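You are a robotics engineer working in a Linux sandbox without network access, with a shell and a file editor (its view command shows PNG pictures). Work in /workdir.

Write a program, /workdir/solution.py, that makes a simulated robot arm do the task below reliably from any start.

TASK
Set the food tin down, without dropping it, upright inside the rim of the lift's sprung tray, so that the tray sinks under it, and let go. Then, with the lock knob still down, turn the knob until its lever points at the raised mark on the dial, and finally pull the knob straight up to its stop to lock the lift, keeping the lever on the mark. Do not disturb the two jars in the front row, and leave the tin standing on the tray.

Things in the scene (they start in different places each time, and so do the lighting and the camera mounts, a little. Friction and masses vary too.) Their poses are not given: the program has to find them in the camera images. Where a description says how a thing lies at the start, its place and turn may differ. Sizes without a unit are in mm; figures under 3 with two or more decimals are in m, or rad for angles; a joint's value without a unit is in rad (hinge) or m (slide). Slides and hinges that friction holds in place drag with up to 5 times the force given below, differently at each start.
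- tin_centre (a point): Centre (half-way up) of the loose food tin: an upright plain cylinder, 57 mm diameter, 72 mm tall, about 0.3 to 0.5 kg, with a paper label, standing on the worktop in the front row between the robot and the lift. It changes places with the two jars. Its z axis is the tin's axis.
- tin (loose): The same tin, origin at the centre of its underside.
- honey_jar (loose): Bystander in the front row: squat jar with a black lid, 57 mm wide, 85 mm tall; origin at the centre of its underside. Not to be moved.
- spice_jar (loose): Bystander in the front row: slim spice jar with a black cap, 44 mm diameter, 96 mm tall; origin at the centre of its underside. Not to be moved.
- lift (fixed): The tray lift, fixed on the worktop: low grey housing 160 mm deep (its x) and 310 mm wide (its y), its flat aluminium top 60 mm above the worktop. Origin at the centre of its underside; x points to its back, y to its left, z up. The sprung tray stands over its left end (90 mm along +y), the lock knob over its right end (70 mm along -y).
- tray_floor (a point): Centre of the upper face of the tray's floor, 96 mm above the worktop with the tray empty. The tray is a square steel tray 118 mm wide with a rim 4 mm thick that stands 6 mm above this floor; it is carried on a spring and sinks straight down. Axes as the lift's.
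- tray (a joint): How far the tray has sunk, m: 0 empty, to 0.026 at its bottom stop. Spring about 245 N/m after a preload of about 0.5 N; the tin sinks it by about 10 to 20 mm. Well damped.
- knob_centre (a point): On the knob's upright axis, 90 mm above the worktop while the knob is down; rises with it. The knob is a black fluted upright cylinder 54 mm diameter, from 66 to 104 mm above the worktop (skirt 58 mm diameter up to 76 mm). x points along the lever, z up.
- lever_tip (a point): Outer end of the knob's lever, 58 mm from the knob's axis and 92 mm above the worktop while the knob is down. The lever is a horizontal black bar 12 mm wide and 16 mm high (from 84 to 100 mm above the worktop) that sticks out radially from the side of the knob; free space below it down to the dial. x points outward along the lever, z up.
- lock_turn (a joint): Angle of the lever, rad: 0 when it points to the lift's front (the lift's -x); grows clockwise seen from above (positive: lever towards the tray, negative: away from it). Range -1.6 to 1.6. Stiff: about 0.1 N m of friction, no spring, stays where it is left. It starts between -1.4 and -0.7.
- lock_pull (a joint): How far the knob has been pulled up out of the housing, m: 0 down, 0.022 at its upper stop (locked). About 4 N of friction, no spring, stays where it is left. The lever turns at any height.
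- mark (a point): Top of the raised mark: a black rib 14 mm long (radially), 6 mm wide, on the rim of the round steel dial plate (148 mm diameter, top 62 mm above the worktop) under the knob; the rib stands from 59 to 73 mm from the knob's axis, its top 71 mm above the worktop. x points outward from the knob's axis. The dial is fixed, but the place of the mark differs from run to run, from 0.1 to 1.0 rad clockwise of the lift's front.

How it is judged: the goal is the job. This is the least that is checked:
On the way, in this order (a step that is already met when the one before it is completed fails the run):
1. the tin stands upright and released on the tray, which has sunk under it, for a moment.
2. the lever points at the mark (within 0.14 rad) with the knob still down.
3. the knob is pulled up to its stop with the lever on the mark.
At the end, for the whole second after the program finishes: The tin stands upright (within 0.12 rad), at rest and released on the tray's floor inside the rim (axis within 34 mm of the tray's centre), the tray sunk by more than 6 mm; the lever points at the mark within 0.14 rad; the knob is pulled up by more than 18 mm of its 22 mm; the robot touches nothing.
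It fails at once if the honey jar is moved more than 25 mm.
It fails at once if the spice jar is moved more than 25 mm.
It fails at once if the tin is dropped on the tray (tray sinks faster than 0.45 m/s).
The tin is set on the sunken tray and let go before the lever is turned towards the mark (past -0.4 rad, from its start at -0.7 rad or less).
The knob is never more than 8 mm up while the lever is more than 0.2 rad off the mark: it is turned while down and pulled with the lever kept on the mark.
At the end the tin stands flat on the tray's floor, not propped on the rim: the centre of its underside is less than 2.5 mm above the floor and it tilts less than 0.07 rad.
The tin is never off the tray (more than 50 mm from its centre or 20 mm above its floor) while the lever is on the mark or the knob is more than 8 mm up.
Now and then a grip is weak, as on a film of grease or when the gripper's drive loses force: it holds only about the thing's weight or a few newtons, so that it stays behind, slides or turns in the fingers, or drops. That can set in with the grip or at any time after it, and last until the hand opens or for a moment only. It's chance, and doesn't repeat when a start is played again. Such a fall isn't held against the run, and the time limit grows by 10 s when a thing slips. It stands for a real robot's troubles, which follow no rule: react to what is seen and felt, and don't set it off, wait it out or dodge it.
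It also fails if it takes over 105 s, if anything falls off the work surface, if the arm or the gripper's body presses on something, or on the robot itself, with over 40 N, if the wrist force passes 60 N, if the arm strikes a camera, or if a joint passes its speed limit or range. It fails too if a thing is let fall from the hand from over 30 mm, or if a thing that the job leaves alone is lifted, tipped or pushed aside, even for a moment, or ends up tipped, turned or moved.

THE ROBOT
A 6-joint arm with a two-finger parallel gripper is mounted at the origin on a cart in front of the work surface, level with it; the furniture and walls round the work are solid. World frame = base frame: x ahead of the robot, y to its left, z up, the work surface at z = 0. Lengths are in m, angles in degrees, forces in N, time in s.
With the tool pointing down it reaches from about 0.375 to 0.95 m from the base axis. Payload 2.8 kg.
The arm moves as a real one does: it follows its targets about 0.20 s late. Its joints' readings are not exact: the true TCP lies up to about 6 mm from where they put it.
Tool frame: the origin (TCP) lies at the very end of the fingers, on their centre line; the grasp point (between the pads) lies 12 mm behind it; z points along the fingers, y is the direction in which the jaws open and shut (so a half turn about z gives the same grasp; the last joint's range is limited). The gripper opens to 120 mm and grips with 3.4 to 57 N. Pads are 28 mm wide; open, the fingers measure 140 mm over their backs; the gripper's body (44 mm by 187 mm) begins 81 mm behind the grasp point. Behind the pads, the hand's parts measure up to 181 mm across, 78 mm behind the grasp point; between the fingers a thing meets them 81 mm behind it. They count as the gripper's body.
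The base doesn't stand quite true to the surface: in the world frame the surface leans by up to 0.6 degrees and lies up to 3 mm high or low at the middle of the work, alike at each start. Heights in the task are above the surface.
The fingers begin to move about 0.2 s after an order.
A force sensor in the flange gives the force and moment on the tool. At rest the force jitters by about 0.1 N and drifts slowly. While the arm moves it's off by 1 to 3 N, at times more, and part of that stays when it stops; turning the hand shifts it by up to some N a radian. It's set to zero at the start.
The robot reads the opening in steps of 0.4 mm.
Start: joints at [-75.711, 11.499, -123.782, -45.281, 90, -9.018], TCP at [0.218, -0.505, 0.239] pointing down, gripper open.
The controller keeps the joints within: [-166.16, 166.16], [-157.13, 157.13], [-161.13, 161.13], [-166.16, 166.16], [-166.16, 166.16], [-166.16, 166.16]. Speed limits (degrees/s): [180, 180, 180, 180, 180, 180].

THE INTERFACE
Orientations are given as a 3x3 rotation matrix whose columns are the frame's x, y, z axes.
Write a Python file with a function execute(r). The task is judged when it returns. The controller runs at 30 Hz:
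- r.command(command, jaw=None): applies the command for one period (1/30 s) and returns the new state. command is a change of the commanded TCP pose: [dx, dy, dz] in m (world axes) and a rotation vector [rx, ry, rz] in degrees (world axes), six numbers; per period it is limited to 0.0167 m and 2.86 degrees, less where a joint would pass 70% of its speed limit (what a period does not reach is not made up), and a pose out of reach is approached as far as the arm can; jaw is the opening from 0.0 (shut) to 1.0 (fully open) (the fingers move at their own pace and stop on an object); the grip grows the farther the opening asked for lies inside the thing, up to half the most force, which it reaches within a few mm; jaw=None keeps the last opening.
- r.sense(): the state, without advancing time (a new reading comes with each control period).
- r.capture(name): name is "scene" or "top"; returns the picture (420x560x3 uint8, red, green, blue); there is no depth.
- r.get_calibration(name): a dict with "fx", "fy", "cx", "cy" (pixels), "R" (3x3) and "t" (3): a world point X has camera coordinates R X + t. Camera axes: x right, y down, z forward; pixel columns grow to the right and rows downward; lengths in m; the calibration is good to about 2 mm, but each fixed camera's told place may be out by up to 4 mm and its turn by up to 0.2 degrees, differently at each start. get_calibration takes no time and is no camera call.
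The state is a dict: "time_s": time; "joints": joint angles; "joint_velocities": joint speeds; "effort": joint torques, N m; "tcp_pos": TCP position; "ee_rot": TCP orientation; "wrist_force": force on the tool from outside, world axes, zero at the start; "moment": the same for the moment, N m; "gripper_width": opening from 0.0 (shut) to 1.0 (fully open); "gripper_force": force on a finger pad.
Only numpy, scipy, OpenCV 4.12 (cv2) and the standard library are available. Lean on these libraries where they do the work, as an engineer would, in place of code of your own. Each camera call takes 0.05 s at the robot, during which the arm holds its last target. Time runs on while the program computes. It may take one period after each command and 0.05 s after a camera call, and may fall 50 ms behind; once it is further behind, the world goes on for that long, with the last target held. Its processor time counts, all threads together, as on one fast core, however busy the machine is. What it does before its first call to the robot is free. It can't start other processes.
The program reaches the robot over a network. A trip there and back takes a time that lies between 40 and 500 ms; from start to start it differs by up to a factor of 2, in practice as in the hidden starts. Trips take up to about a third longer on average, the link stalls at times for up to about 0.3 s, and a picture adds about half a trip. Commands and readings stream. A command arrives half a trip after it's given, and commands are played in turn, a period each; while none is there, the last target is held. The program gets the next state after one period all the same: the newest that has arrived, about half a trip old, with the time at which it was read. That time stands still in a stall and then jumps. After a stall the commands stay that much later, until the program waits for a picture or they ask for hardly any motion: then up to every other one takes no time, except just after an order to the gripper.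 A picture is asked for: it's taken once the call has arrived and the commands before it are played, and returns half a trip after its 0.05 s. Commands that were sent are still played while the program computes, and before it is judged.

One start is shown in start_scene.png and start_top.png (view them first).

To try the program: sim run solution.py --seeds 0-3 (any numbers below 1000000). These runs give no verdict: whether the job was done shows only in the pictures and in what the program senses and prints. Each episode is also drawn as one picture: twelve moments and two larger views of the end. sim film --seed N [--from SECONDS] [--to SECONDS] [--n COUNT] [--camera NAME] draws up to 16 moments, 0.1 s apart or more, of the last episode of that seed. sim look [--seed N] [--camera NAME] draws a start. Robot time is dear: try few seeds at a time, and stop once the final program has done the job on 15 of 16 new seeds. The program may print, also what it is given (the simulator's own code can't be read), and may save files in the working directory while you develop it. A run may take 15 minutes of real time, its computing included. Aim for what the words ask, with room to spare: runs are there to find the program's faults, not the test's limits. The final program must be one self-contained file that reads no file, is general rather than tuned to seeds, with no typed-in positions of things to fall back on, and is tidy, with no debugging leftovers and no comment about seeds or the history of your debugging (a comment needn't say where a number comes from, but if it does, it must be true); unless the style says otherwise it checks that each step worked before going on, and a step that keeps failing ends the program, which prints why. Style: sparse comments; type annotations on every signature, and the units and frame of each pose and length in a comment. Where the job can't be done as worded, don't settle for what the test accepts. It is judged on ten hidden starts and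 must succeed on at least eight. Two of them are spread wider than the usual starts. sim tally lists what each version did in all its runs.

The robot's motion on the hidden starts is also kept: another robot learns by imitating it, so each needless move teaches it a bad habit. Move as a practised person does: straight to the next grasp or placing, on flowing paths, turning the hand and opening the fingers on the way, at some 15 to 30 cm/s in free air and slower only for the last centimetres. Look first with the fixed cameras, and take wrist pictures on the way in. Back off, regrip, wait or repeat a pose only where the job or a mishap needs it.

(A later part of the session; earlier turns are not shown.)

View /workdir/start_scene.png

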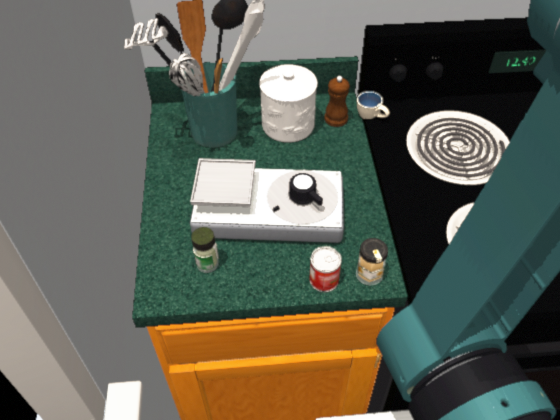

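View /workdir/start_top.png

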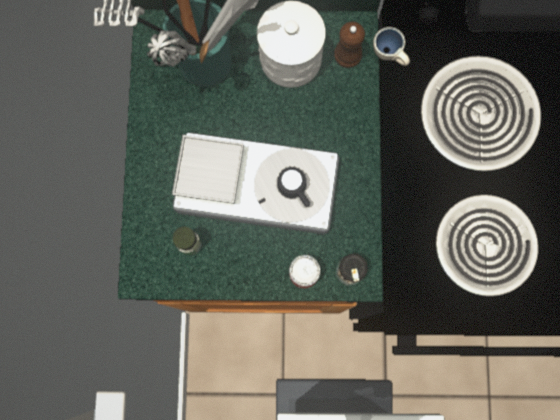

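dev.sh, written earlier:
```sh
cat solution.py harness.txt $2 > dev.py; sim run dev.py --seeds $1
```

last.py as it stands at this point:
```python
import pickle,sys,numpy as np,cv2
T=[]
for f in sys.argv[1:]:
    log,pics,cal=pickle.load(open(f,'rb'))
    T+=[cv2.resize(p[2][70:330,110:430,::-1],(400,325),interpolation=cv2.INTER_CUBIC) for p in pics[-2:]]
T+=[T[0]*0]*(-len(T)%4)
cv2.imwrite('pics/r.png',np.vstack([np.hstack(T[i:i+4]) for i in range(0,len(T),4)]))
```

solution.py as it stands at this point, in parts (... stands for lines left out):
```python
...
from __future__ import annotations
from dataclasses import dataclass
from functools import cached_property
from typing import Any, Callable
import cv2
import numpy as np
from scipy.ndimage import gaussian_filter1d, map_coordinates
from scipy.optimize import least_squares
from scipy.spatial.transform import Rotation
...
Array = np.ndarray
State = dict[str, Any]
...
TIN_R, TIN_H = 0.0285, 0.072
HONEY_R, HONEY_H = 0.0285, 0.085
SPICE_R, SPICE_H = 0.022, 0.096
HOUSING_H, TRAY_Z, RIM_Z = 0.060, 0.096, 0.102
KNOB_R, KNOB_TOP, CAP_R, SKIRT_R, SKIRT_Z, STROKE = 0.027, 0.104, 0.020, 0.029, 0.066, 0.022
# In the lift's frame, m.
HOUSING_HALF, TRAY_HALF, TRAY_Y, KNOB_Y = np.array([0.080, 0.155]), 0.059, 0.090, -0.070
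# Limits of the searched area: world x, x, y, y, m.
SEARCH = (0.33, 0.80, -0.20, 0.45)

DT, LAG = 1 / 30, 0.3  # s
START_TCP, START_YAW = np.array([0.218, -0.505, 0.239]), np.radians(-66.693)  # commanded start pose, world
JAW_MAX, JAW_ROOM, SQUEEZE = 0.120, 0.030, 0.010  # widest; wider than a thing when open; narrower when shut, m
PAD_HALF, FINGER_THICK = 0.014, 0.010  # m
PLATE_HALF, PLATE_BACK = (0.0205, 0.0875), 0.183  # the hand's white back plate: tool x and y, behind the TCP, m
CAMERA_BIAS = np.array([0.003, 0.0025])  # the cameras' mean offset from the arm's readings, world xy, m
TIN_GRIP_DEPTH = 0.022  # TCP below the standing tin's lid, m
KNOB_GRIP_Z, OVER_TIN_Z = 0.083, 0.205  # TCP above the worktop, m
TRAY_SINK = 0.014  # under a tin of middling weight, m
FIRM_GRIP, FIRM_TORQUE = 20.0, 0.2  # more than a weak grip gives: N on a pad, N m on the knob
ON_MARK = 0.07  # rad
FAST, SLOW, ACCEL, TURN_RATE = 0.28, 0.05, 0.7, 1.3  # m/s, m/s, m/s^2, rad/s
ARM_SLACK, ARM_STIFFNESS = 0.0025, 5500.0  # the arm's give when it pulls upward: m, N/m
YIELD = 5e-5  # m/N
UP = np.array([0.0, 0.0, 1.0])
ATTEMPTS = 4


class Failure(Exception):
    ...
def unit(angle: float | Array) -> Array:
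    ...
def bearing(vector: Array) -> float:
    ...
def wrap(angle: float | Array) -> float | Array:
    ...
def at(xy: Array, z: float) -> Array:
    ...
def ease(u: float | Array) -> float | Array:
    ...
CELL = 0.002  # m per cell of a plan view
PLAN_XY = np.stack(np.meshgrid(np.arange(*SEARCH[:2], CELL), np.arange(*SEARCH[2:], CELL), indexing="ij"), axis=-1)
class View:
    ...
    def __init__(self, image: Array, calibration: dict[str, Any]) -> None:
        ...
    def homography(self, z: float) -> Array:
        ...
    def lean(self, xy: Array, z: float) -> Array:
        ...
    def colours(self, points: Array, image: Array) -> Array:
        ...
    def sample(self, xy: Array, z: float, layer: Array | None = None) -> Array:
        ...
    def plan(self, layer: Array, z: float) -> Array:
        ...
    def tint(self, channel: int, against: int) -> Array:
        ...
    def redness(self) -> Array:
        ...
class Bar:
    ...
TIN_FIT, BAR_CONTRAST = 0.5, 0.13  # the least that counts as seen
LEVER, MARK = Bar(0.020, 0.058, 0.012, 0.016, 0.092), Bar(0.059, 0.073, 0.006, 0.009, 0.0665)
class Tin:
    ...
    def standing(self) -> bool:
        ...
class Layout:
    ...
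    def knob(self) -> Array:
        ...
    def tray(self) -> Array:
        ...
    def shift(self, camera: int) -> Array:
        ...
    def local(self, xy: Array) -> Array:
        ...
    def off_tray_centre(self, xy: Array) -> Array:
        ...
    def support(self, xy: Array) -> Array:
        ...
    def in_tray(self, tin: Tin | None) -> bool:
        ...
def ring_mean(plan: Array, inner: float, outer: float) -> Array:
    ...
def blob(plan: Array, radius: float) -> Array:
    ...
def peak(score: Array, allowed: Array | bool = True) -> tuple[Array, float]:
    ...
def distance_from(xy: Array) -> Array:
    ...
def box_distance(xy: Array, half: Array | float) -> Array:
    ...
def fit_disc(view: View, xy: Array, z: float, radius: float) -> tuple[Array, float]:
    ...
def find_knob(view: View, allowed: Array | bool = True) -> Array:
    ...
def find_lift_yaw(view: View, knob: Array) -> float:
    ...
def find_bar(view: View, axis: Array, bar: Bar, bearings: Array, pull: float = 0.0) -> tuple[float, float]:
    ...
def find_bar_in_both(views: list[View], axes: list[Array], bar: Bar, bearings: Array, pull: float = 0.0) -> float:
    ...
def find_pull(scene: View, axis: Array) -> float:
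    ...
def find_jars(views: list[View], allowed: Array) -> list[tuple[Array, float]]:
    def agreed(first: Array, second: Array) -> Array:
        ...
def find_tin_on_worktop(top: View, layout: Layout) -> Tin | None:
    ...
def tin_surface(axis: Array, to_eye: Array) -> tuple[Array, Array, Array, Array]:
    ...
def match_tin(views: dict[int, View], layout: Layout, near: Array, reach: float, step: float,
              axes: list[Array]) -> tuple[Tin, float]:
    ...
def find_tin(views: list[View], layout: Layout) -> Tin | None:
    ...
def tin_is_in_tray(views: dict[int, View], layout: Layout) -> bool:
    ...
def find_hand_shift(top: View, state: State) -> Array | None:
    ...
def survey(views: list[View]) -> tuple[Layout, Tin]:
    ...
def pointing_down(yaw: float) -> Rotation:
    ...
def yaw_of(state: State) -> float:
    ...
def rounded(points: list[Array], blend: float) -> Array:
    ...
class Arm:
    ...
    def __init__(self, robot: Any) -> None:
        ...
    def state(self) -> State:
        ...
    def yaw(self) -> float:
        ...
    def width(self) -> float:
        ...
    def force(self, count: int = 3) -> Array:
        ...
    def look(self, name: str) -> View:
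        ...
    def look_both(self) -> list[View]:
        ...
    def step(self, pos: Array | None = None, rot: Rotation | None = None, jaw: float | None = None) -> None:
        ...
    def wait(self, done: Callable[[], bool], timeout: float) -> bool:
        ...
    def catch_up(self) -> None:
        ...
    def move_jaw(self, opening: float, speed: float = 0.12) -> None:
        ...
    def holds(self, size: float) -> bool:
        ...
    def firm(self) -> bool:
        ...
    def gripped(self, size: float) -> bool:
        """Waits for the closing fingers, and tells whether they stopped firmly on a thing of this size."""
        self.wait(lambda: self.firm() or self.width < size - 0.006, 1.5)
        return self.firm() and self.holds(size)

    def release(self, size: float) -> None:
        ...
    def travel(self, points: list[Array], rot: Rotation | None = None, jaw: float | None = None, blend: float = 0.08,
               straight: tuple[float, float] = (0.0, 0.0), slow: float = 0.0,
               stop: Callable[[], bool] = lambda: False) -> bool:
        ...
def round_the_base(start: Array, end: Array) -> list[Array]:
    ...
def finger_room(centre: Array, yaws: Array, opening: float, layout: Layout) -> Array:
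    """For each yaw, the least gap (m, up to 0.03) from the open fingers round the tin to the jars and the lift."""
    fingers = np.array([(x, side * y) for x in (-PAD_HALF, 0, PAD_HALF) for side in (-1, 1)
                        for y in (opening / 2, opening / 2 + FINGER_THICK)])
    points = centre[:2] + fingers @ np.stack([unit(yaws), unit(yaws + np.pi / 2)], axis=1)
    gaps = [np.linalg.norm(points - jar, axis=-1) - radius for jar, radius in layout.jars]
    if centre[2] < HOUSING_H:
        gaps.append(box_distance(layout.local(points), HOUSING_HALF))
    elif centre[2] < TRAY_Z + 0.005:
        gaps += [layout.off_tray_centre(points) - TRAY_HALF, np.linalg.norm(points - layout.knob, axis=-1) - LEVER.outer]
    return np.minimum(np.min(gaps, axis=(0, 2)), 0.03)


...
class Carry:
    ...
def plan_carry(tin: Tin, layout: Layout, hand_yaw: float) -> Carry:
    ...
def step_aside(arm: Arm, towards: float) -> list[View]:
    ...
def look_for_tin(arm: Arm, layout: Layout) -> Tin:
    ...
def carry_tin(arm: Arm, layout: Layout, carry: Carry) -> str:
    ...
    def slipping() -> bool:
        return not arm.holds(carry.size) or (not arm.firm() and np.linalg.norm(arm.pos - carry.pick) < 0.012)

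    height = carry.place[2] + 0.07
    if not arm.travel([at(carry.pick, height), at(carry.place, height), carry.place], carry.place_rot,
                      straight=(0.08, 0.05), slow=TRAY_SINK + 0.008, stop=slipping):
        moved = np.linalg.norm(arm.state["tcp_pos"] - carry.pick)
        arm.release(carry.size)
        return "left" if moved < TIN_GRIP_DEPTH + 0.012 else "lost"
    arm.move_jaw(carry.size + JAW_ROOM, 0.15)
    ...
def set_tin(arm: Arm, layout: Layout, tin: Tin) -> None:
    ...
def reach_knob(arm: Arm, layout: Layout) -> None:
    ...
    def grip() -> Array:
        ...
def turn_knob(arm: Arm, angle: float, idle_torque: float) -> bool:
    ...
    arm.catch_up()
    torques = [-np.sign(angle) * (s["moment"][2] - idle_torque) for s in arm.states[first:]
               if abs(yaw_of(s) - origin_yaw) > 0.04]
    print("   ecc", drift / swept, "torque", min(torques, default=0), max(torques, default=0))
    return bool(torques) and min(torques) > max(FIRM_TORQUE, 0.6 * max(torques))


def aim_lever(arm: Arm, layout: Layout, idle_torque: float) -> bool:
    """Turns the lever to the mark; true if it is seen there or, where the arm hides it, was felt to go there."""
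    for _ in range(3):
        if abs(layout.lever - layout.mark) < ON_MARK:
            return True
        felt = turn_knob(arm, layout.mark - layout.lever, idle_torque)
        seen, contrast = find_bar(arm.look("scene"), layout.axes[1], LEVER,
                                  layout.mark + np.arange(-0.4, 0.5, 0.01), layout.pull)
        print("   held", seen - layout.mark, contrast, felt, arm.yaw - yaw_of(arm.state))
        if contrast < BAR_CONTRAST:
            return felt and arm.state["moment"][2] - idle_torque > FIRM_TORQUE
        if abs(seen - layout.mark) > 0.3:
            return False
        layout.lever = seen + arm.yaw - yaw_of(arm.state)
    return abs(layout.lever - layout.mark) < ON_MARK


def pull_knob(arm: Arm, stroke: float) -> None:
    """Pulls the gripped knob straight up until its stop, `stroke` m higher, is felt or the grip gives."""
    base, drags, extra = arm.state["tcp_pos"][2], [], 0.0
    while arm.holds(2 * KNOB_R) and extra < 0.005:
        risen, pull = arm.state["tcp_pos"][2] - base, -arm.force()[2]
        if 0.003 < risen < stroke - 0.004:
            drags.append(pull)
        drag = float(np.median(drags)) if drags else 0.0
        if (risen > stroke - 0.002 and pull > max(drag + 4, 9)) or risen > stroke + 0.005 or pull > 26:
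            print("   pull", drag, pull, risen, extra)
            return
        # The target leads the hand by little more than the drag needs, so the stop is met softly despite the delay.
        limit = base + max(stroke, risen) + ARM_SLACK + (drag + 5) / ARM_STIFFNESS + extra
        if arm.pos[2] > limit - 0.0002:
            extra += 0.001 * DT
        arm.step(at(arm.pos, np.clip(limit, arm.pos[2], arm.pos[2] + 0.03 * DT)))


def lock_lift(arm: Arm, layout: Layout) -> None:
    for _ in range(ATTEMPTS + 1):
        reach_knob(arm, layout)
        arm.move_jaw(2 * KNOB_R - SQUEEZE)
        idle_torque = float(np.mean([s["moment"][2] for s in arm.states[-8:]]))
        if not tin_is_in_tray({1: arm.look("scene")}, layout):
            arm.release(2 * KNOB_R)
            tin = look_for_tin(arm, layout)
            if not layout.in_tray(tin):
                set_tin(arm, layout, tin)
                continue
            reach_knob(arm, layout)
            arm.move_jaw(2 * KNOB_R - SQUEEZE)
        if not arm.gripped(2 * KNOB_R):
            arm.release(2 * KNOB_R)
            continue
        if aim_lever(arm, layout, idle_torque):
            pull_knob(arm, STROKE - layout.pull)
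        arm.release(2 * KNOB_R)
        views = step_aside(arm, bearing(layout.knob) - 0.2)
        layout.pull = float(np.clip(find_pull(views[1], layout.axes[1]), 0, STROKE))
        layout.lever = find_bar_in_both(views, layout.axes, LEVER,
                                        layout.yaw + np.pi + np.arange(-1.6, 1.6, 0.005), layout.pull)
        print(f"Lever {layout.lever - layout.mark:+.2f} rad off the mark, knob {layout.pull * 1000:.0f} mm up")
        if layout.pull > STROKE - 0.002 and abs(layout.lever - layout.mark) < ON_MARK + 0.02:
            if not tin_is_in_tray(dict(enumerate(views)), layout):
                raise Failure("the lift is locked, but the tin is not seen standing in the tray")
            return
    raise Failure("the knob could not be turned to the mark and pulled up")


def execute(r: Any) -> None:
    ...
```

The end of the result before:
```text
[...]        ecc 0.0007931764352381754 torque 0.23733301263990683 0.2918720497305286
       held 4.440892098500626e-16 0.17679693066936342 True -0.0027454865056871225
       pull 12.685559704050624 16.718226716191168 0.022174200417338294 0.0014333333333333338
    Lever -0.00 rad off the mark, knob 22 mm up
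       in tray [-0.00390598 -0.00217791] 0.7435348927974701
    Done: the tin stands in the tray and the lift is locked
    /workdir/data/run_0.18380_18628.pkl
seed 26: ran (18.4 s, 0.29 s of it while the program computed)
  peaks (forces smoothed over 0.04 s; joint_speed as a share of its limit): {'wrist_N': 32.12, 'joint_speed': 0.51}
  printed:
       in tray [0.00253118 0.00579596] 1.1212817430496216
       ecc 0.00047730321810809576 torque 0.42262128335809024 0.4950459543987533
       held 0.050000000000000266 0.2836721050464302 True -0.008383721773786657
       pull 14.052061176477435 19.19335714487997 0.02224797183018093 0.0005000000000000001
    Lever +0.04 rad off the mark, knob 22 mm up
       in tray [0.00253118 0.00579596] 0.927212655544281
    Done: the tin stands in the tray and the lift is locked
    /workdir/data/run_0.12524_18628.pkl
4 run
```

```bash
cd /workdir; python3 - <<'E'
s=open('solution.py').read()
def rep(a,b):
    global s
    assert s.count(a)==1,a
    s=s.replace(a,b)
rep("def aim_lever(arm: Arm, layout: Layout, idle_torque","def aim_lever(arm: Arm, layout: Layout, before: View, idle_torque")
rep('''        print("   held"''','''        # Edges that were there before the turn, such as the arm's, are not the lever's.
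        contrast -= max(0.0, find_bar(before, layout.axes[1], LEVER, np.array([seen]), layout.pull)[1])
        print("   held"''')
rep('''        if not tin_is_in_tray({1: arm.look("scene")}, layout):''','''        before = arm.look("scene")
        if not tin_is_in_tray({1: before}, layout):''')
rep("aim_lever(arm, layout, idle_torque)","aim_lever(arm, layout, before, idle_torque)")
rep("0.5, 0.13","0.5, 0.12")
open('solution.py','w').write(s)
E
sed -i 's/DROP=(15,62)/DROP=(19,26)/' drop.txt
cat > slip.txt <<'E'

import random
_r=random.SystemRandom()
_st={'turn_knob':[0,_r.randint(5,20),_r.choice([5,12,99])],'pull_knob':[0,_r.randint(8,22),_r.choice([6,99])]}
print(_st)
def HOOK(names,c,jaw,log):
    for k,v in _st.items():
        if k in names:
            v[0]+=1
            if v[0]==v[1]: return c,0.47
            if v[0]==v[1]+v[2]: return c,0.367
        elif v[0]>0: v[0]=1000
    return c,jaw
E
sh dev.sh 12,7,19 drop.txt | grep -v drawn; sh dev.sh 27,28,29 slip.txt | grep -v drawn
```

```text
seed 12: ran (49.38 s, 1.55 s of it while the program computed)
  peaks (forces smoothed over 0.04 s; joint_speed as a share of its limit): {'wrist_N': 32.05, 'joint_speed': 0.51}
  printed:
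    drop at 24
    The tin slipped from the fingers
       tin fit Tin(centre=array([0.446 , 0.317 , 0.0285]), lid=array([0.95550198, 0.2949847 , 0.        ])) 0.9127009809017181
       green -0.4976802
       tin fit Tin(centre=array([0.446 , 0.317 , 0.0285]), lid=array([0.95550198, 0.2949847 , 0.        ])) 0.9084185659885406
       green -0.49512863
       tin fit Tin(centre=array([0.66  , 0.251 , 0.1105]), lid=array([-0.36549009,  0.93081523,  0.        ])) 0.8634369075298309
       green -0.7203293
       tin fit Tin(centre=array([0.66  , 0.251 , 0.1105]), lid=array([-0.36549009,  0.93081523,  0.        ])) 0.862189382314682
       green -0.7230482
       tin fit Tin(centre=array([0.671, 0.253, 0.118]), lid=array([0., 0., 1.])) 0.9361661076545715
       in tray [0.00485171 0.00533487] 0.9948330521583557
       ecc 0.0010768636823370677 torque 0.19178136880360855 0.27843390146965913
       held 0.020000000000000462 0.1522700950565331 False -0.0055143415830619935
       pull 13.006091117696611 17.348398370730482 0.022054187774045095 0.0015666666666666672
    Lever +0.00 rad off the mark, knob 22 mm up
       in tray [0.00682926 0.005036  ] 0.9385886192321777
    Done: the tin stands in the tray and the lift is locked
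    /workdir/data/run_0.13973_18696.pkl
seed 7: ran (46.3 s, 1.55 s of it while the program computed)
  peaks (forces smoothed over 0.04 s; joint_speed as a share of its limit): {'wrist_N': 29.5, 'joint_speed': 0.43}
  printed:
    drop at 26
    The tin slipped from the fingers
       tin fit Tin(centre=array([0.436 , 0.227 , 0.0285]), lid=array([0.99955003, 0.0299955 , 0.        ])) 0.9833806157112122
       green 0.3847394
       tin fit Tin(centre=array([0.436 , 0.227 , 0.0285]), lid=array([0.99955003, 0.0299955 , 0.        ])) 0.9842885136604309
       green 0.38083887
       tin fit Tin(centre=array([0.664 , 0.233 , 0.1105]), lid=array([-0.28035053,  0.95989769,  0.        ])) 0.8163712620735168
       green -0.39843225
       tin fit Tin(centre=array([0.664 , 0.233 , 0.1105]), lid=array([-0.28035053,  0.95989769,  0.        ])) 0.8136702179908752
       green -0.3982501
       tin fit Tin(centre=array([0.676, 0.238, 0.118]), lid=array([0., 0., 1.])) 0.92459437251091
       in tray [0.00426586 0.00581399] 1.0398679971694946
       ecc 0.0005391238972338625 torque 0.3523113503441084 0.4499200751659921
       held 0.04000000000000048 0.13738024817623912 True -0.0064402497483075916
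       pull 13.533964509231742 17.640802147331982 0.022159280915284685 0.001266666666666667
    Lever +0.04 rad off the mark, knob 22 mm up
       in tray [0.00626383 0.00572402] 0.9270043671131134
    Done: the tin stands in the tray and the lift is locked
    /workdir/data/run_0.13928_18700.pkl
seed 19: stopped at 15.81 s: the arm or the gripper's body pressed on something with over 40 N (gripper body/arm wrist3 on wall_y0_c7) (15.81 s, 0.68 s of it while the program computed)
  peaks (forces smoothed over 0.04 s; joint_speed as a share of its limit): {'wrist_N': 43.53, 'joint_speed': 0.34}
  printed:
    drop at 24
    The tin slipped from the fingers
       tin fit Tin(centre=array([0.431 , 0.42  , 0.0285]), lid=array([0.97147105, 0.23715816, 0.        ])) 0.8293437063694
       green -0.11006737
       tin fit Tin(centre=array([0.431 , 0.421 , 0.0285]), lid=array([0.9781476 , 0.20791169, 0.        ])) 0.851649284362793
       green -0.121087074
    ^^^^^^^^^^^^^^^^^^^^^^^^^^^^^^^^^^^^^^^^^^^^^^^^^^^^^^
      File "/workdir/dev.py", line 821, in command
        st = r.command(c, jaw); log.append((names[1:5], np.array(c), jaw, st)); return st
    Over: ended
    
    /workdir/data/run_0.15562_18678.pkl
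3 run
seed 27: ran (26.37 s, 0.37 s of it while the program computed)
  peaks (forces smoothed over 0.04 s; joint_speed as a share of its limit): {'wrist_N': 17.35, 'joint_speed': 0.52}
  printed:
    {'turn_knob': [0, 18, 99], 'pull_knob': [0, 14, 6]}
       in tray [0.00386164 0.00225559] 1.0726698637008667
       ecc 0.0008611680577135583 torque -0.03485906307147457 0.24910045168454
       held -0.3999999999999999 -0.013542668142334277 False -0.0014837162485157318
    Lever +1.01 rad off the mark, knob 0 mm up
       in tray [0.00585742 0.0023855 ] 1.0660802125930786
       ecc 0.0005794180259764733 torque 0.1965287356015623 0.24352555926552494
       held 0.03000000000000025 0.23990604906217083 False -0.003293442800639812
       pull 5.677603687405417 6.318942075619797 0.027219617674871896 0.0008333333333333336
    Lever +0.02 rad off the mark, knob 22 mm up
       in tray [0.00386164 0.00225559] 0.9232565760612488
    Done: the tin stands in the tray and the lift is locked
    /workdir/data/run_0.12342_18725.pkl
seed 28: ran (33.03 s, 0.4 s of it while the program computed)
  peaks (forces smoothed over 0.04 s; joint_speed as a share of its limit): {'wrist_N': 21.31, 'joint_speed': 0.51}
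  printed:
    {'turn_knob': [0, 20, 99], 'pull_knob': [0, 21, 99]}
       in tray [0.00826181 0.00563405] 1.0075607299804688
       ecc 0.0006170031778281123 torque -0.0347613269254841 0.22577398936672977
       held 0.32000000000000073 0.12936755653735546 False -0.0018315490657589695
    Lever +0.32 rad off the mark, knob 0 mm up
       in tray [0.00626383 0.00572402] 1.0103344917297363
       ecc 7.804346421465966e-06 torque 0.18745627245852525 0.2021097830592404
       held 0.03000000000000025 0.13928659725311696 False -0.002398154724560786
       pull 12.687629744065717 -0.3604429213700413 0.027124445102861716 0.0006333333333333335
    Lever +0.01 rad off the mark, knob 15 mm up
       in tray [0.00626383 0.00572402] 1.0095288753509521
       pull 0.0 12.34720857654775 0.0050178443614529306 0.0006000000000000002
    Lever +0.01 rad off the mark, knob 21 mm up
       in tray [0.00626383 0.00572402] 0.9397969245910645
    Done: the tin stands in the tray and the lift is locked
    /workdir/data/run_0.18082_18728.pkl
seed 29: ran (32.36 s, 0.42 s of it while the program computed)
  peaks (forces smoothed over 0.04 s; joint_speed as a share of its limit): {'wrist_N': 31.64, 'joint_speed': 0.48}
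  printed:
    {'turn_knob': [0, 13, 12], 'pull_knob': [0, 16, 99]}
       in tray [-0.00199278 -0.0001698 ] 1.0461081266403198
       ecc 0.0002492314048006655 torque -0.0418777908829604 0.2619004369414656
       held 0.49000000000000066 0.09774602409183383 False -0.0015352535249084642
    Lever +0.53 rad off the mark, knob 0 mm up
       in tray [-0.00199278 -0.0001698 ] 1.0465738773345947
       ecc -0.00010043349242387677 torque 0.21585123198063622 0.2549279927513391
       held 0.04000000000000048 0.26128528256298306 True -0.008434733624834934
       pull 10.51322309461166 0.048194905494057826 0.02735336357589309 0.0005666666666666668
    Lever +0.04 rad off the mark, knob 12 mm up
       in tray [-0.00199278 -0.0001698 ] 1.0455611944198608
       pull 10.916539875936177 15.383136527799687 0.011323036846726559 0.0007333333333333336
    Lever +0.03 rad off the mark, knob 22 mm up
       in tray [-0.00199278 -0.0001698 ] 0.9229701459407806
    Done: the tin stands in the tray and the lift is locked
    /workdir/data/run_0.14561_18731.pkl
3 run
```

```bash
cd /workdir; python3 - <<'E'
s=open('solution.py').read()
def rep(a,b):
    global s
    assert s.count(a)==1,a
    s=s.replace(a,b)
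rep("0.5, 0.12","0.4, 0.10")
rep("0.28, 0.05, 0.7","0.28, 0.04, 0.7")
rep("SEARCH = (0.33, 0.80, -0.20, 0.45)\n","SEARCH = (0.33, 0.80, -0.20, 0.45)\nLEFT_LIMIT = 0.465  # world y that the hand must stay within, for the wall, m\n")
rep("PAD_HALF, FINGER_THICK = 0.014, 0.010  # m","PAD_HALF, FINGER_THICK, BODY_HALF = 0.014, 0.010, (0.022, 0.094)  # body: tool x and y, m")
rep('''    return np.minimum(np.min(gaps, axis=(0, 2)), 0.03)''','''    to_wall = LEFT_LIMIT - centre[1] - np.abs(unit(yaws)) @ BODY_HALF[::-1]
    return np.minimum(np.minimum(np.min(gaps, axis=(0, 2)), to_wall), 0.03)''')
rep("from the open fingers round the tin to the jars and the lift.","from the open hand round the tin to jars, lift and wall.")
rep('''        self.wait(lambda: self.firm() or self.width < size - 0.006, 1.5)
''','''        self.wait(lambda: self.firm() or self.width < size - 0.006
                  or all(s["gripper_force"] > 2 for s in self.states[-15:]), 2.0)
''')
rep('''        moved = np.linalg.norm(arm.state["tcp_pos"] - carry.pick)
''','''        moved = np.linalg.norm(arm.state["tcp_pos"] - carry.pick)
        for _ in range(3):  # take back any descent that is still under way
            arm.step(at(arm.pos, max(arm.pos[2], arm.state["tcp_pos"][2])))
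''')
rep('''        if (risen > stroke - 0.002 and pull > max(drag + 4, 9)) or risen > stroke + 0.005 or pull > 26:''','''        at_stop = bool(drags) and risen > stroke - 0.002 and pull > max(drag + 4, 9)
        if at_stop or pull > 24 or risen > stroke + 0.005:''')
open('solution.py','w').write(s)
E
python3 -c "
import pickle,numpy as np,cv2
T=[]
for f in ('data/run_0.13973_18696.pkl','data/run_0.13928_18700.pkl'):
  log,pics,cal=pickle.load(open(f,'rb'));T.append(np.hstack([cv2.resize(p[2][70:230,150:350,::-1],None,fx=4,fy=4,interpolation=cv2.INTER_CUBIC) for p in pics[-2:]]))
cv2.imwrite('pics/r.png',np.vstack(T))"; sim film --seed 12 --from 14 --to 36 --n 16
```

View /workdir/pics/r.png

```bash
cd /workdir; sed -n '1,60p;/^def pointing_down/,$p' solution.py
```

```text
picture: /workdir/pics/part_2_12.png
```

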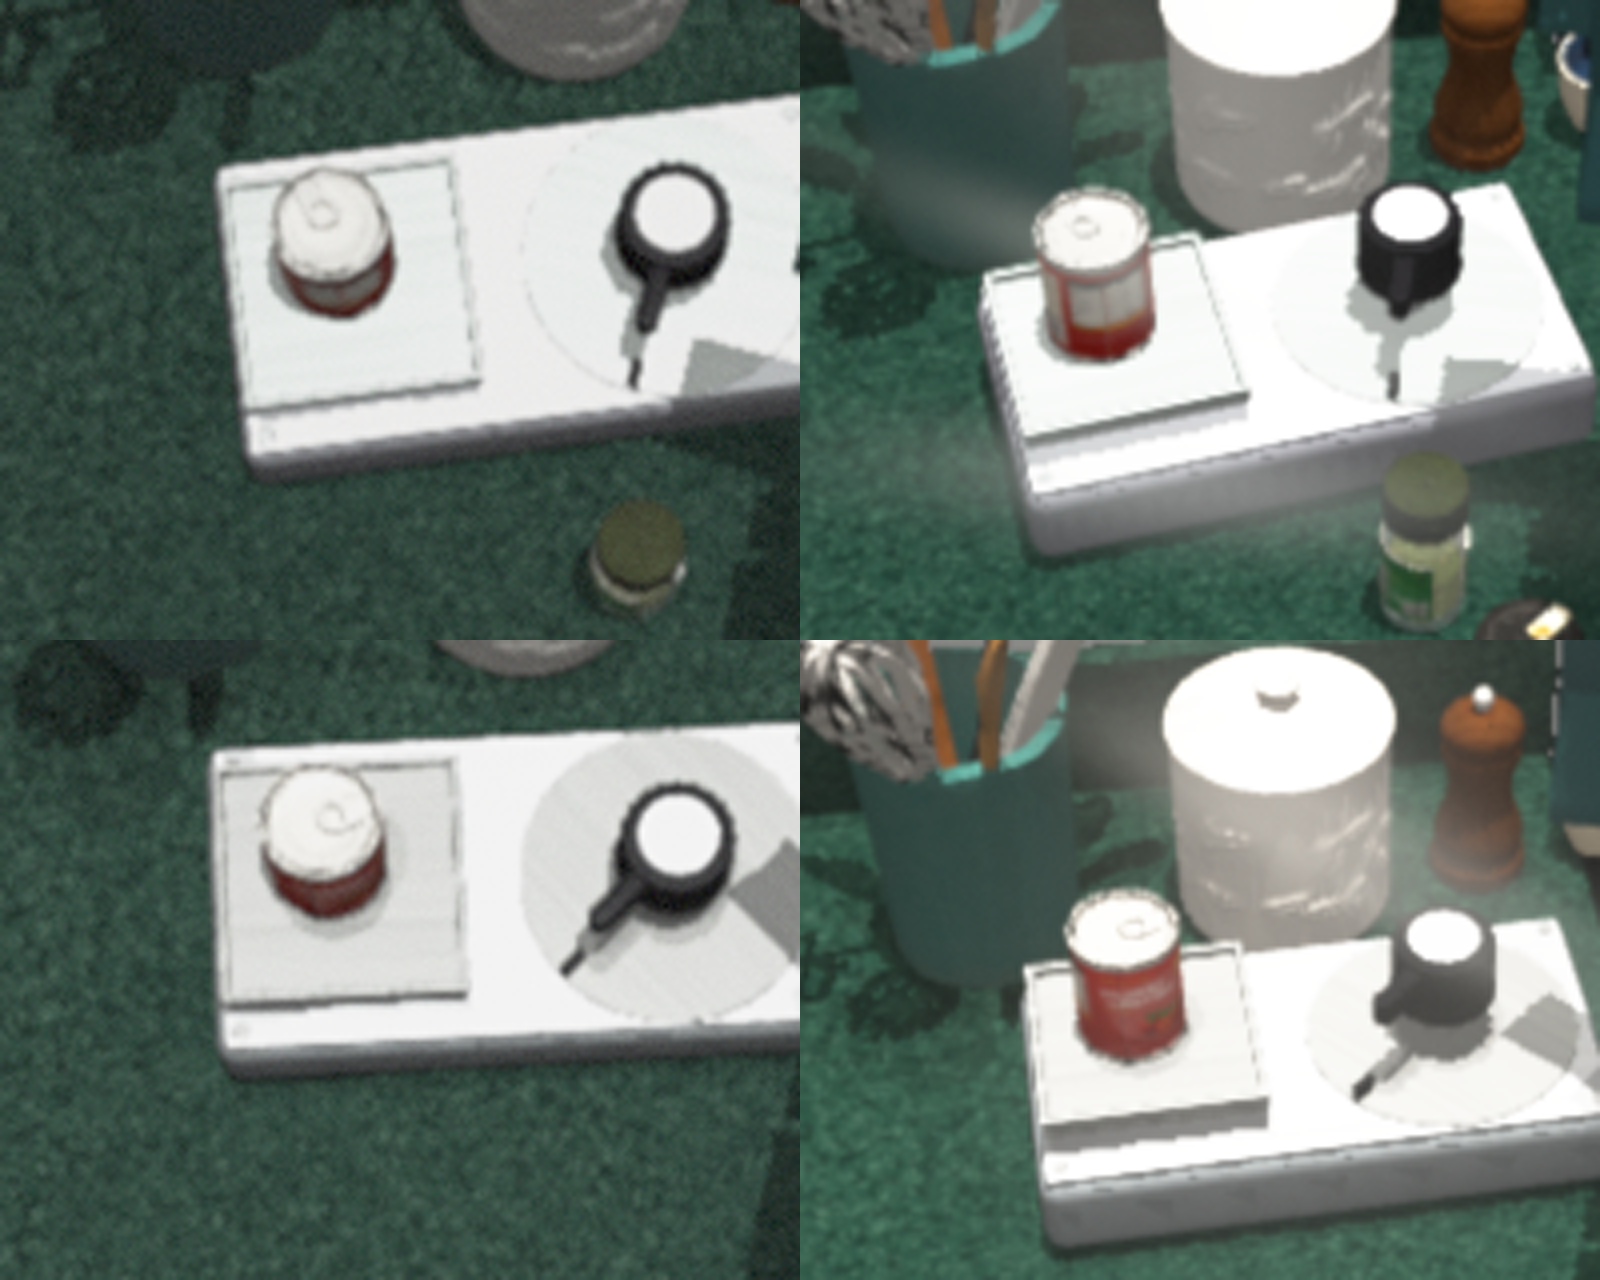

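```text
"""Set the tin on the sprung tray, turn the lock knob to the mark and pull it up.

Positions are in the world (base) frame and in m, angles in rad, forces in N, unless noted.
A bearing or yaw is measured from world x, anticlockwise seen from above.
"""
from __future__ import annotations

from dataclasses import dataclass
from functools import cached_property
from typing import Any, Callable

import cv2
import numpy as np
from scipy.ndimage import gaussian_filter1d, map_coordinates
from scipy.optimize import least_squares
from scipy.spatial.transform import Rotation

cv2.setNumThreads(1)
Array = np.ndarray
State = dict[str, Any]

# Sizes, and heights above the worktop, m.
TIN_R, TIN_H = 0.0285, 0.072
HONEY_R, HONEY_H = 0.0285, 0.085
SPICE_R, SPICE_H = 0.022, 0.096
HOUSING_H, TRAY_Z, RIM_Z = 0.060, 0.096, 0.102
KNOB_R, KNOB_TOP, CAP_R, SKIRT_R, SKIRT_Z, STROKE = 0.027, 0.104, 0.020, 0.029, 0.066, 0.022
# In the lift's frame, m.
HOUSING_HALF, TRAY_HALF, TRAY_Y, KNOB_Y = np.array([0.080, 0.155]), 0.059, 0.090, -0.070
# Limits of the searched area: world x, x, y, y, m.
SEARCH = (0.33, 0.80, -0.20, 0.45)
LEFT_LIMIT = 0.465  # world y that the hand must stay within, for the wall, m

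DT, LAG = 1 / 30, 0.3  # s
START_TCP, START_YAW = np.array([0.218, -0.505, 0.239]), np.radians(-66.693)  # commanded start pose, world
JAW_MAX, JAW_ROOM, SQUEEZE = 0.120, 0.030, 0.010  # widest; wider than a thing when open; narrower when shut, m
PAD_HALF, FINGER_THICK, BODY_HALF = 0.014, 0.010, (0.022, 0.094)  # body: tool x and y, m
PLATE_HALF, PLATE_BACK = (0.0205, 0.0875), 0.183  # the hand's white back plate: tool x and y, behind the TCP, m
CAMERA_BIAS = np.array([0.003, 0.0025])  # the cameras' mean offset from the arm's readings, world xy, m
TIN_GRIP_DEPTH = 0.022  # TCP below the standing tin's lid, m
KNOB_GRIP_Z, OVER_TIN_Z = 0.083, 0.205  # TCP above the worktop, m
TRAY_SINK = 0.014  # under a tin of middling weight, m
FIRM_GRIP, FIRM_TORQUE = 20.0, 0.2  # more than a weak grip gives: N on a pad, N m on the knob
ON_MARK = 0.07  # rad
FAST, SLOW, ACCEL, TURN_RATE = 0.28, 0.04, 0.7, 1.3  # m/s, m/s, m/s^2, rad/s
ARM_SLACK, ARM_STIFFNESS = 0.0025, 5500.0  # the arm's give when it pulls upward: m, N/m
YIELD = 5e-5  # m/N
UP = np.array([0.0, 0.0, 1.0])
ATTEMPTS = 4


class Failure(Exception):
    """A step that cannot be completed."""


def unit(angle: float | Array) -> Array:
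    return np.stack([np.cos(angle), np.sin(angle)], axis=-1)


def bearing(vector: Array) -> float:
def pointing_down(yaw: float) -> Rotation:
    return Rotation.from_euler("xz", [np.pi, yaw])


def yaw_of(state: State) -> float:
    return bearing(np.asarray(state["ee_rot"])[:, 0])


def rounded(points: list[Array], blend: float) -> Array:
    """A path through the points, in steps of 1 mm, with its corners rounded over up to `blend`."""
    points = [p for i, p in enumerate(points) if i == 0 or np.linalg.norm(p - points[i - 1]) > 1e-6]
    path, u = [points[0]], np.linspace(0, 1, 40)[:, None]
    for i in range(1, len(points) - 1):
        corner, ends = points[i], []
        for j in (i - 1, i + 1):
            length = np.linalg.norm(points[j] - corner)
            share = 0.7 if j in (0, len(points) - 1) else 0.5
            ends.append(corner + (points[j] - corner) * min(blend / length, share))
        path.extend((1 - u) ** 2 * ends[0] + 2 * u * (1 - u) * corner + u ** 2 * ends[1])
    path = np.array([*path, points[-1]])
    s = np.concatenate([[0], np.cumsum(np.linalg.norm(np.diff(path, axis=0), axis=1))])
    even = np.linspace(0, s[-1], max(int(s[-1] / 0.001), 5))
    return np.column_stack([np.interp(even, s, coordinate) for coordinate in path.T])


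class Arm:
    """Keeps the commanded TCP pose (world, m) and jaw opening (m), and streams changes to them."""

    def __init__(self, robot: Any) -> None:
        self.robot = robot
        self.pos, self.rot, self.jaw = START_TCP.copy(), pointing_down(START_YAW), JAW_MAX
        self.states: list[State] = [robot.sense()]

    @property
    def state(self) -> State:
        return self.states[-1]

    @property
    def yaw(self) -> float:
        return bearing(self.rot.apply([1, 0, 0]))

    @property
    def width(self) -> float:
        return self.state["gripper_width"] * JAW_MAX

    def force(self, count: int = 3) -> Array:
        return np.mean([s["wrist_force"] for s in self.states[-count:]], axis=0)

    def look(self, name: str) -> View:
        view = View(self.robot.capture(name), self.robot.get_calibration(name))
        self.states.append(self.robot.sense())
        return view

    def look_both(self) -> list[View]:
        return [self.look("top"), self.look("scene")]

    def step(self, pos: Array | None = None, rot: Rotation | None = None, jaw: float | None = None) -> None:
        shift = np.zeros(3) if pos is None else pos - self.pos
        turn = np.zeros(3) if rot is None else (rot * self.rot.inv()).as_rotvec(degrees=True)
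        shift = shift / max(1.0, np.linalg.norm(shift) / 0.015)
        turn = turn / max(1.0, np.linalg.norm(turn) / 2.8)
        self.pos, self.rot = self.pos + shift, Rotation.from_rotvec(turn, degrees=True) * self.rot
        self.jaw = self.jaw if jaw is None else jaw
        self.states.append(self.robot.command([*shift, *turn], None if jaw is None else jaw / JAW_MAX))

    def wait(self, done: Callable[[], bool], timeout: float) -> bool:
        for _ in range(round(timeout / DT)):
            if done():
                return True
            self.step()
        return done()

    def catch_up(self) -> None:
        """Lets the arm's lag run out."""
        for _ in range(round(LAG / DT)):
            self.step()

    def move_jaw(self, opening: float, speed: float = 0.12) -> None:
        count = max(1, round(abs(opening - self.jaw) / speed / DT))
        for jaw in np.linspace(self.jaw, opening, count + 1)[1:]:
            self.step(jaw=jaw)

    def holds(self, size: float) -> bool:
        return abs(self.width - size) < 0.006

    def firm(self) -> bool:
        return self.state["gripper_force"] > FIRM_GRIP

    def gripped(self, size: float) -> bool:
        """Waits for the closing fingers, and tells whether they stopped firmly on a thing of this size."""
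        self.wait(lambda: self.firm() or self.width < size - 0.006
                  or all(s["gripper_force"] > 2 for s in self.states[-15:]), 2.0)
        return self.firm() and self.holds(size)

    def release(self, size: float) -> None:
        if self.jaw < size + JAW_ROOM:
            self.move_jaw(size + JAW_ROOM, 0.2)
        if not self.wait(lambda: self.width > size + 0.005, 2.5):
            raise Failure("the fingers do not open")

    def travel(self, points: list[Array], rot: Rotation | None = None, jaw: float | None = None, blend: float = 0.08,
               straight: tuple[float, float] = (0.0, 0.0), slow: float = 0.0,
               stop: Callable[[], bool] = lambda: False) -> bool:
        """Moves through the points in one flow; false if `stop` ended it.

        The hand turns and the fingers move on the way, but not in its first and last `straight` metres.
        The last `slow` metres are taken gently.
        """
        if len(points) == 1 and np.linalg.norm(points[0] - self.pos) < 0.0005:
            return True
        path = rounded([self.pos, *points], blend)
        ds = max(np.linalg.norm(path[1] - path[0]), 1e-6)
        s = ds * np.arange(len(path))
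        start_rot, start_jaw = self.rot, self.jaw
        turn = np.zeros(3) if rot is None else (rot * start_rot.inv()).as_rotvec()
        first, last = np.array(straight) * min(1.0, 0.7 * s[-1] / max(sum(straight), 1e-6))
        progress = ease((s - first) / (s[-1] - first - last))
        bend = np.linalg.norm(np.gradient(np.gradient(path, ds, axis=0), ds, axis=0), axis=1)
        speed = np.minimum(np.where(s > s[-1] - slow, SLOW, FAST), np.sqrt(1.5 * ACCEL / (bend + 1e-6)))
        speed = np.minimum(speed, TURN_RATE / (np.linalg.norm(turn) * np.gradient(progress, ds) + 1e-6))
        speed[[0, -1]] = 0.0
        reach = 2 * ACCEL * s
        squared = np.minimum.accumulate(speed ** 2 - reach) + reach
        speed = np.sqrt(np.maximum(np.minimum.accumulate((squared + reach)[::-1])[::-1] - reach, 0))
        times = np.concatenate([[0], np.cumsum(2 * ds / (speed[1:] + speed[:-1]))])
        for t in np.arange(DT, times[-1] + DT, DT):
            if stop():
                return False
            done = np.interp(t, times, progress)
            self.step(np.array([np.interp(t, times, coordinate) for coordinate in path.T]),
                      Rotation.from_rotvec(turn * done) * start_rot,
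                      None if jaw is None or jaw == start_jaw else start_jaw + (jaw - start_jaw) * done)
        return True


def round_the_base(start: Array, end: Array) -> list[Array]:
    """A via point, if the straight way would pass too near the base."""
    middle = (start + end) / 2
    radius = np.hypot(*middle[:2])
    return [at(middle[:2] * 0.46 / radius, middle[2])] if radius < 0.42 else []


# ---------------------------------------------------------------- the job

def finger_room(centre: Array, yaws: Array, opening: float, layout: Layout) -> Array:
    """For each yaw, the least gap (m, up to 0.03) from the open hand round the tin to jars, lift and wall."""
    fingers = np.array([(x, side * y) for x in (-PAD_HALF, 0, PAD_HALF) for side in (-1, 1)
                        for y in (opening / 2, opening / 2 + FINGER_THICK)])
    points = centre[:2] + fingers @ np.stack([unit(yaws), unit(yaws + np.pi / 2)], axis=1)
    gaps = [np.linalg.norm(points - jar, axis=-1) - radius for jar, radius in layout.jars]
    if centre[2] < HOUSING_H:
        gaps.append(box_distance(layout.local(points), HOUSING_HALF))
    elif centre[2] < TRAY_Z + 0.005:
        gaps += [layout.off_tray_centre(points) - TRAY_HALF, np.linalg.norm(points - layout.knob, axis=-1) - LEVER.outer]
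    to_wall = LEFT_LIMIT - centre[1] - np.abs(unit(yaws)) @ BODY_HALF[::-1]
    return np.minimum(np.minimum(np.min(gaps, axis=(0, 2)), to_wall), 0.03)


@dataclass
class Carry:
    """One pick and place of the tin: TCP positions (world, m), orientations (world) and the width gripped (m)."""

    pick: Array
    pick_rot: Rotation
    place: Array
    place_rot: Rotation
    size: float = 2 * TIN_R


def plan_carry(tin: Tin, layout: Layout, hand_yaw: float) -> Carry:
    """A standing tin goes straight to the tray. A fallen one is laid there, lid to the right, then stood up."""
    floor = at(layout.tray, TRAY_Z - TRAY_SINK)
    if tin.standing:
        yaws = np.radians(np.arange(-110, 81, 5))
        room = finger_room(tin.centre, yaws, 2 * TIN_R + JAW_ROOM, layout)
        yaw = yaws[np.argmax(room - 0.003 * np.abs(yaws - hand_yaw))]
        height = TIN_H - TIN_GRIP_DEPTH
        return Carry(tin.centre + (height - TIN_H / 2) * UP, pointing_down(yaw),
                     floor + height * UP, pointing_down(layout.yaw))
    heading, outward = bearing(tin.lid), bearing(layout.tray)
    turn = wrap(outward - np.pi / 2 - heading)
    if layout.off_tray_centre(tin.centre[:2]) < 0.03 and abs(turn) < 0.4:
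        pick_rot = Rotation.from_rotvec(np.pi / 4 * np.cross(UP, tin.lid)) * pointing_down(heading)
        place_rot = Rotation.from_rotvec(-np.pi / 4 * at(unit(outward + np.pi / 2), 0.0)) * pointing_down(outward)
        return Carry(tin.centre + pick_rot.apply([0, 0, 0.012]), pick_rot,
                     floor + TIN_H / 2 * UP + place_rot.apply([0, 0, 0.012]), place_rot)
    yaws, sizes = wrap(heading + np.pi / 2 * np.arange(4)), [2 * TIN_R, TIN_H] * 2
    room = np.array([finger_room(tin.centre, yaws, size + JAW_ROOM, layout)[i] for i, size in enumerate(sizes)])
    room[np.maximum(np.abs(yaws - outward), np.abs(yaws + turn - outward)) > 2.2] = 0.0
    best = int(np.argmax(room - 0.001 * np.abs(yaws - hand_yaw)))
    if room[best] < 0.004:
        raise Failure("there is no room for the fingers round the fallen tin")
    return Carry(tin.centre - 0.008 * UP, pointing_down(yaws[best]),
                 floor + (TIN_R - 0.008) * UP, pointing_down(yaws[best] + turn), sizes[best])


def step_aside(arm: Arm, towards: float) -> list[View]:
    """Rises, swings to this bearing from the base and takes both pictures."""
    above = at(arm.pos, max(arm.pos[2] + 0.02, 0.19))
    aside = at(np.clip(np.hypot(*arm.pos[:2]), 0.5, 0.6) * unit(towards), 0.21)
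    arm.travel([above, *round_the_base(above, aside), aside], pointing_down(arm.yaw), straight=(0.04, 0.0))
    arm.catch_up()
    return arm.look_both()


def look_for_tin(arm: Arm, layout: Layout) -> Tin:
    tin = find_tin(step_aside(arm, -0.55), layout)
    for _ in range(6):
        if tin is not None and tin.standing:
            return tin
        before, tin = tin, find_tin(arm.look_both(), layout)
        if tin is not None and before is not None and np.linalg.norm(tin.centre - before.centre) < 0.003:
            return tin
    raise Failure("the tin is not to be seen at rest on the worktop")


def carry_tin(arm: Arm, layout: Layout, carry: Carry) -> str:
    """Returns "placed", "left" if the tin stayed where it was, or "lost"."""
    approach = [carry.pick]
    if np.linalg.norm(arm.pos[:2] - carry.pick[:2]) > 0.02:
        above = at(carry.pick, max(0.19, carry.pick[2] + 0.09))
        approach = [*round_the_base(arm.pos, above), above, carry.pick]
    arm.travel(approach, carry.pick_rot, carry.size + JAW_ROOM, blend=0.075, straight=(0.0, 0.085), slow=0.008)
    arm.move_jaw(carry.size - SQUEEZE)
    if not arm.gripped(carry.size):
        outcome = "left" if arm.holds(carry.size) else "lost"
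        arm.release(carry.size)
        return outcome

    def slipping() -> bool:
        return not arm.holds(carry.size) or (not arm.firm() and np.linalg.norm(arm.pos - carry.pick) < 0.012)

    height = carry.place[2] + 0.07
    if not arm.travel([at(carry.pick, height), at(carry.place, height), carry.place], carry.place_rot,
                      straight=(0.08, 0.05), slow=TRAY_SINK + 0.008, stop=slipping):
        moved = np.linalg.norm(arm.state["tcp_pos"] - carry.pick)
        for _ in range(3):  # take back any descent that is still under way
            arm.step(at(arm.pos, max(arm.pos[2], arm.state["tcp_pos"][2])))
        arm.release(carry.size)
        return "left" if moved < TIN_GRIP_DEPTH + 0.012 else "lost"
    arm.move_jaw(carry.size + JAW_ROOM, 0.15)
    if (carry.place_rot * pointing_down(layout.yaw).inv()).magnitude() < 0.01:
        layout.hand_shift = find_hand_shift(arm.look("top"), arm.state)
    arm.release(carry.size)
    return "placed"


def set_tin(arm: Arm, layout: Layout, tin: Tin) -> None:
    for _ in range(ATTEMPTS + 2):
        if layout.in_tray(tin):
            return
        carry = plan_carry(tin, layout, arm.yaw)
        outcome = carry_tin(arm, layout, carry)
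        if outcome == "placed" and tin.standing:
            return
        if outcome != "placed":
            print("The tin slipped from the fingers")
        if outcome != "left" or not tin.standing:
            tin = look_for_tin(arm, layout)
    raise Failure("the tin could not be set on the tray")


def reach_knob(arm: Arm, layout: Layout) -> None:
    """Brings the open fingers round the knob, square to the lever."""
    def grip() -> Array:
        axis = layout.knob if layout.hand_shift is None else layout.axes[0] - layout.hand_shift
        return at(axis, KNOB_GRIP_Z + layout.pull)

    approach = [grip()]
    if np.linalg.norm(arm.pos - grip()) > 0.02:
        approach = [at(arm.pos, OVER_TIN_Z), at(grip(), OVER_TIN_Z), grip()]
    arm.travel(approach, pointing_down(layout.lever - np.pi), 2 * KNOB_R + JAW_ROOM,
               blend=0.05, straight=(0.06, 0.07), slow=0.008)
    if layout.hand_shift is None:
        arm.catch_up()
        layout.hand_shift = find_hand_shift(arm.look("top"), arm.state)
        arm.travel([grip()])


def turn_knob(arm: Arm, angle: float, idle_torque: float) -> bool:
    """Turns the gripped knob, following its axis as it is felt; true if the torque ruled out a slip."""
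    first = len(arm.states)
    origin, origin_yaw = arm.state["tcp_pos"][:2], yaw_of(arm.state)
    height, start_yaw = arm.pos[2], arm.yaw
    count = round(max(abs(angle) * 4 / 3 / TURN_RATE, 0.4) / DT)
    drift, swept = 0.0, 0.01
    for i in range(1, count + 1):
        # An off-centre grip takes the TCP round a small circle, whose radius is drift / swept.
        chord = unit(yaw_of(arm.state)) - unit(origin_yaw)
        drift += chord @ (arm.state["tcp_pos"][:2] - origin)
        swept += chord @ chord
        yaw = start_yaw + angle * ease(i / count)
        target = at(origin + drift / swept * (unit(yaw) - unit(start_yaw)), height) + arm.force() * YIELD
        arm.step(arm.pos + 0.3 * (target - arm.pos), pointing_down(yaw))
    arm.catch_up()
    torques = [-np.sign(angle) * (s["moment"][2] - idle_torque) for s in arm.states[first:]
               if abs(yaw_of(s) - origin_yaw) > 0.04]
    print("   ecc", drift / swept, "torque", min(torques, default=0), max(torques, default=0))
    return bool(torques) and min(torques) > max(FIRM_TORQUE, 0.6 * max(torques))


def aim_lever(arm: Arm, layout: Layout, before: View, idle_torque: float) -> bool:
    """Turns the lever to the mark; true if it is seen there or, where the arm hides it, was felt to go there."""
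    for _ in range(3):
        if abs(layout.lever - layout.mark) < ON_MARK:
            return True
        felt = turn_knob(arm, layout.mark - layout.lever, idle_torque)
        seen, contrast = find_bar(arm.look("scene"), layout.axes[1], LEVER,
                                  layout.mark + np.arange(-0.4, 0.5, 0.01), layout.pull)
        # Edges that were there before the turn, such as the arm's, are not the lever's.
        contrast -= max(0.0, find_bar(before, layout.axes[1], LEVER, np.array([seen]), layout.pull)[1])
        print("   held", seen - layout.mark, contrast, felt, arm.yaw - yaw_of(arm.state))
        if contrast < BAR_CONTRAST:
            return felt and arm.state["moment"][2] - idle_torque > FIRM_TORQUE
        if abs(seen - layout.mark) > 0.3:
            return False
        layout.lever = seen + arm.yaw - yaw_of(arm.state)
    return abs(layout.lever - layout.mark) < ON_MARK


def pull_knob(arm: Arm, stroke: float) -> None:
    """Pulls the gripped knob straight up until its stop, `stroke` m higher, is felt or the grip gives."""
    base, drags, extra = arm.state["tcp_pos"][2], [], 0.0
    while arm.holds(2 * KNOB_R) and extra < 0.005:
        risen, pull = arm.state["tcp_pos"][2] - base, -arm.force()[2]
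        if 0.003 < risen < stroke - 0.004:
            drags.append(pull)
        drag = float(np.median(drags)) if drags else 0.0
        at_stop = bool(drags) and risen > stroke - 0.002 and pull > max(drag + 4, 9)
        if at_stop or pull > 24 or risen > stroke + 0.005:
            print("   pull", drag, pull, risen, extra)
            return
        # The target leads the hand by little more than the drag needs, so the stop is met softly despite the delay.
        limit = base + max(stroke, risen) + ARM_SLACK + (drag + 5) / ARM_STIFFNESS + extra
        if arm.pos[2] > limit - 0.0002:
            extra += 0.001 * DT
        arm.step(at(arm.pos, np.clip(limit, arm.pos[2], arm.pos[2] + 0.03 * DT)))


def lock_lift(arm: Arm, layout: Layout) -> None:
    for _ in range(ATTEMPTS + 1):
        reach_knob(arm, layout)
        arm.move_jaw(2 * KNOB_R - SQUEEZE)
        idle_torque = float(np.mean([s["moment"][2] for s in arm.states[-8:]]))
        before = arm.look("scene")
        if not tin_is_in_tray({1: before}, layout):
            arm.release(2 * KNOB_R)
            tin = look_for_tin(arm, layout)
            if not layout.in_tray(tin):
                set_tin(arm, layout, tin)
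                continue
            reach_knob(arm, layout)
            arm.move_jaw(2 * KNOB_R - SQUEEZE)
        if not arm.gripped(2 * KNOB_R):
            arm.release(2 * KNOB_R)
            continue
        if aim_lever(arm, layout, before, idle_torque):
            pull_knob(arm, STROKE - layout.pull)
        arm.release(2 * KNOB_R)
        views = step_aside(arm, bearing(layout.knob) - 0.2)
        layout.pull = float(np.clip(find_pull(views[1], layout.axes[1]), 0, STROKE))
        layout.lever = find_bar_in_both(views, layout.axes, LEVER,
                                        layout.yaw + np.pi + np.arange(-1.6, 1.6, 0.005), layout.pull)
        print(f"Lever {layout.lever - layout.mark:+.2f} rad off the mark, knob {layout.pull * 1000:.0f} mm up")
        if layout.pull > STROKE - 0.002 and abs(layout.lever - layout.mark) < ON_MARK + 0.02:
            if not tin_is_in_tray(dict(enumerate(views)), layout):
                raise Failure("the lift is locked, but the tin is not seen standing in the tray")
            return
    raise Failure("the knob could not be turned to the mark and pulled up")


def execute(r: Any) -> None:
    try:
        arm = Arm(r)
        layout, tin = survey(arm.look_both())
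        set_tin(arm, layout, tin)
        lock_lift(arm, layout)
        print("Done: the tin stands in the tray and the lift is locked")
    except Failure as failure:
        print(f"Stopped: {failure}")
```

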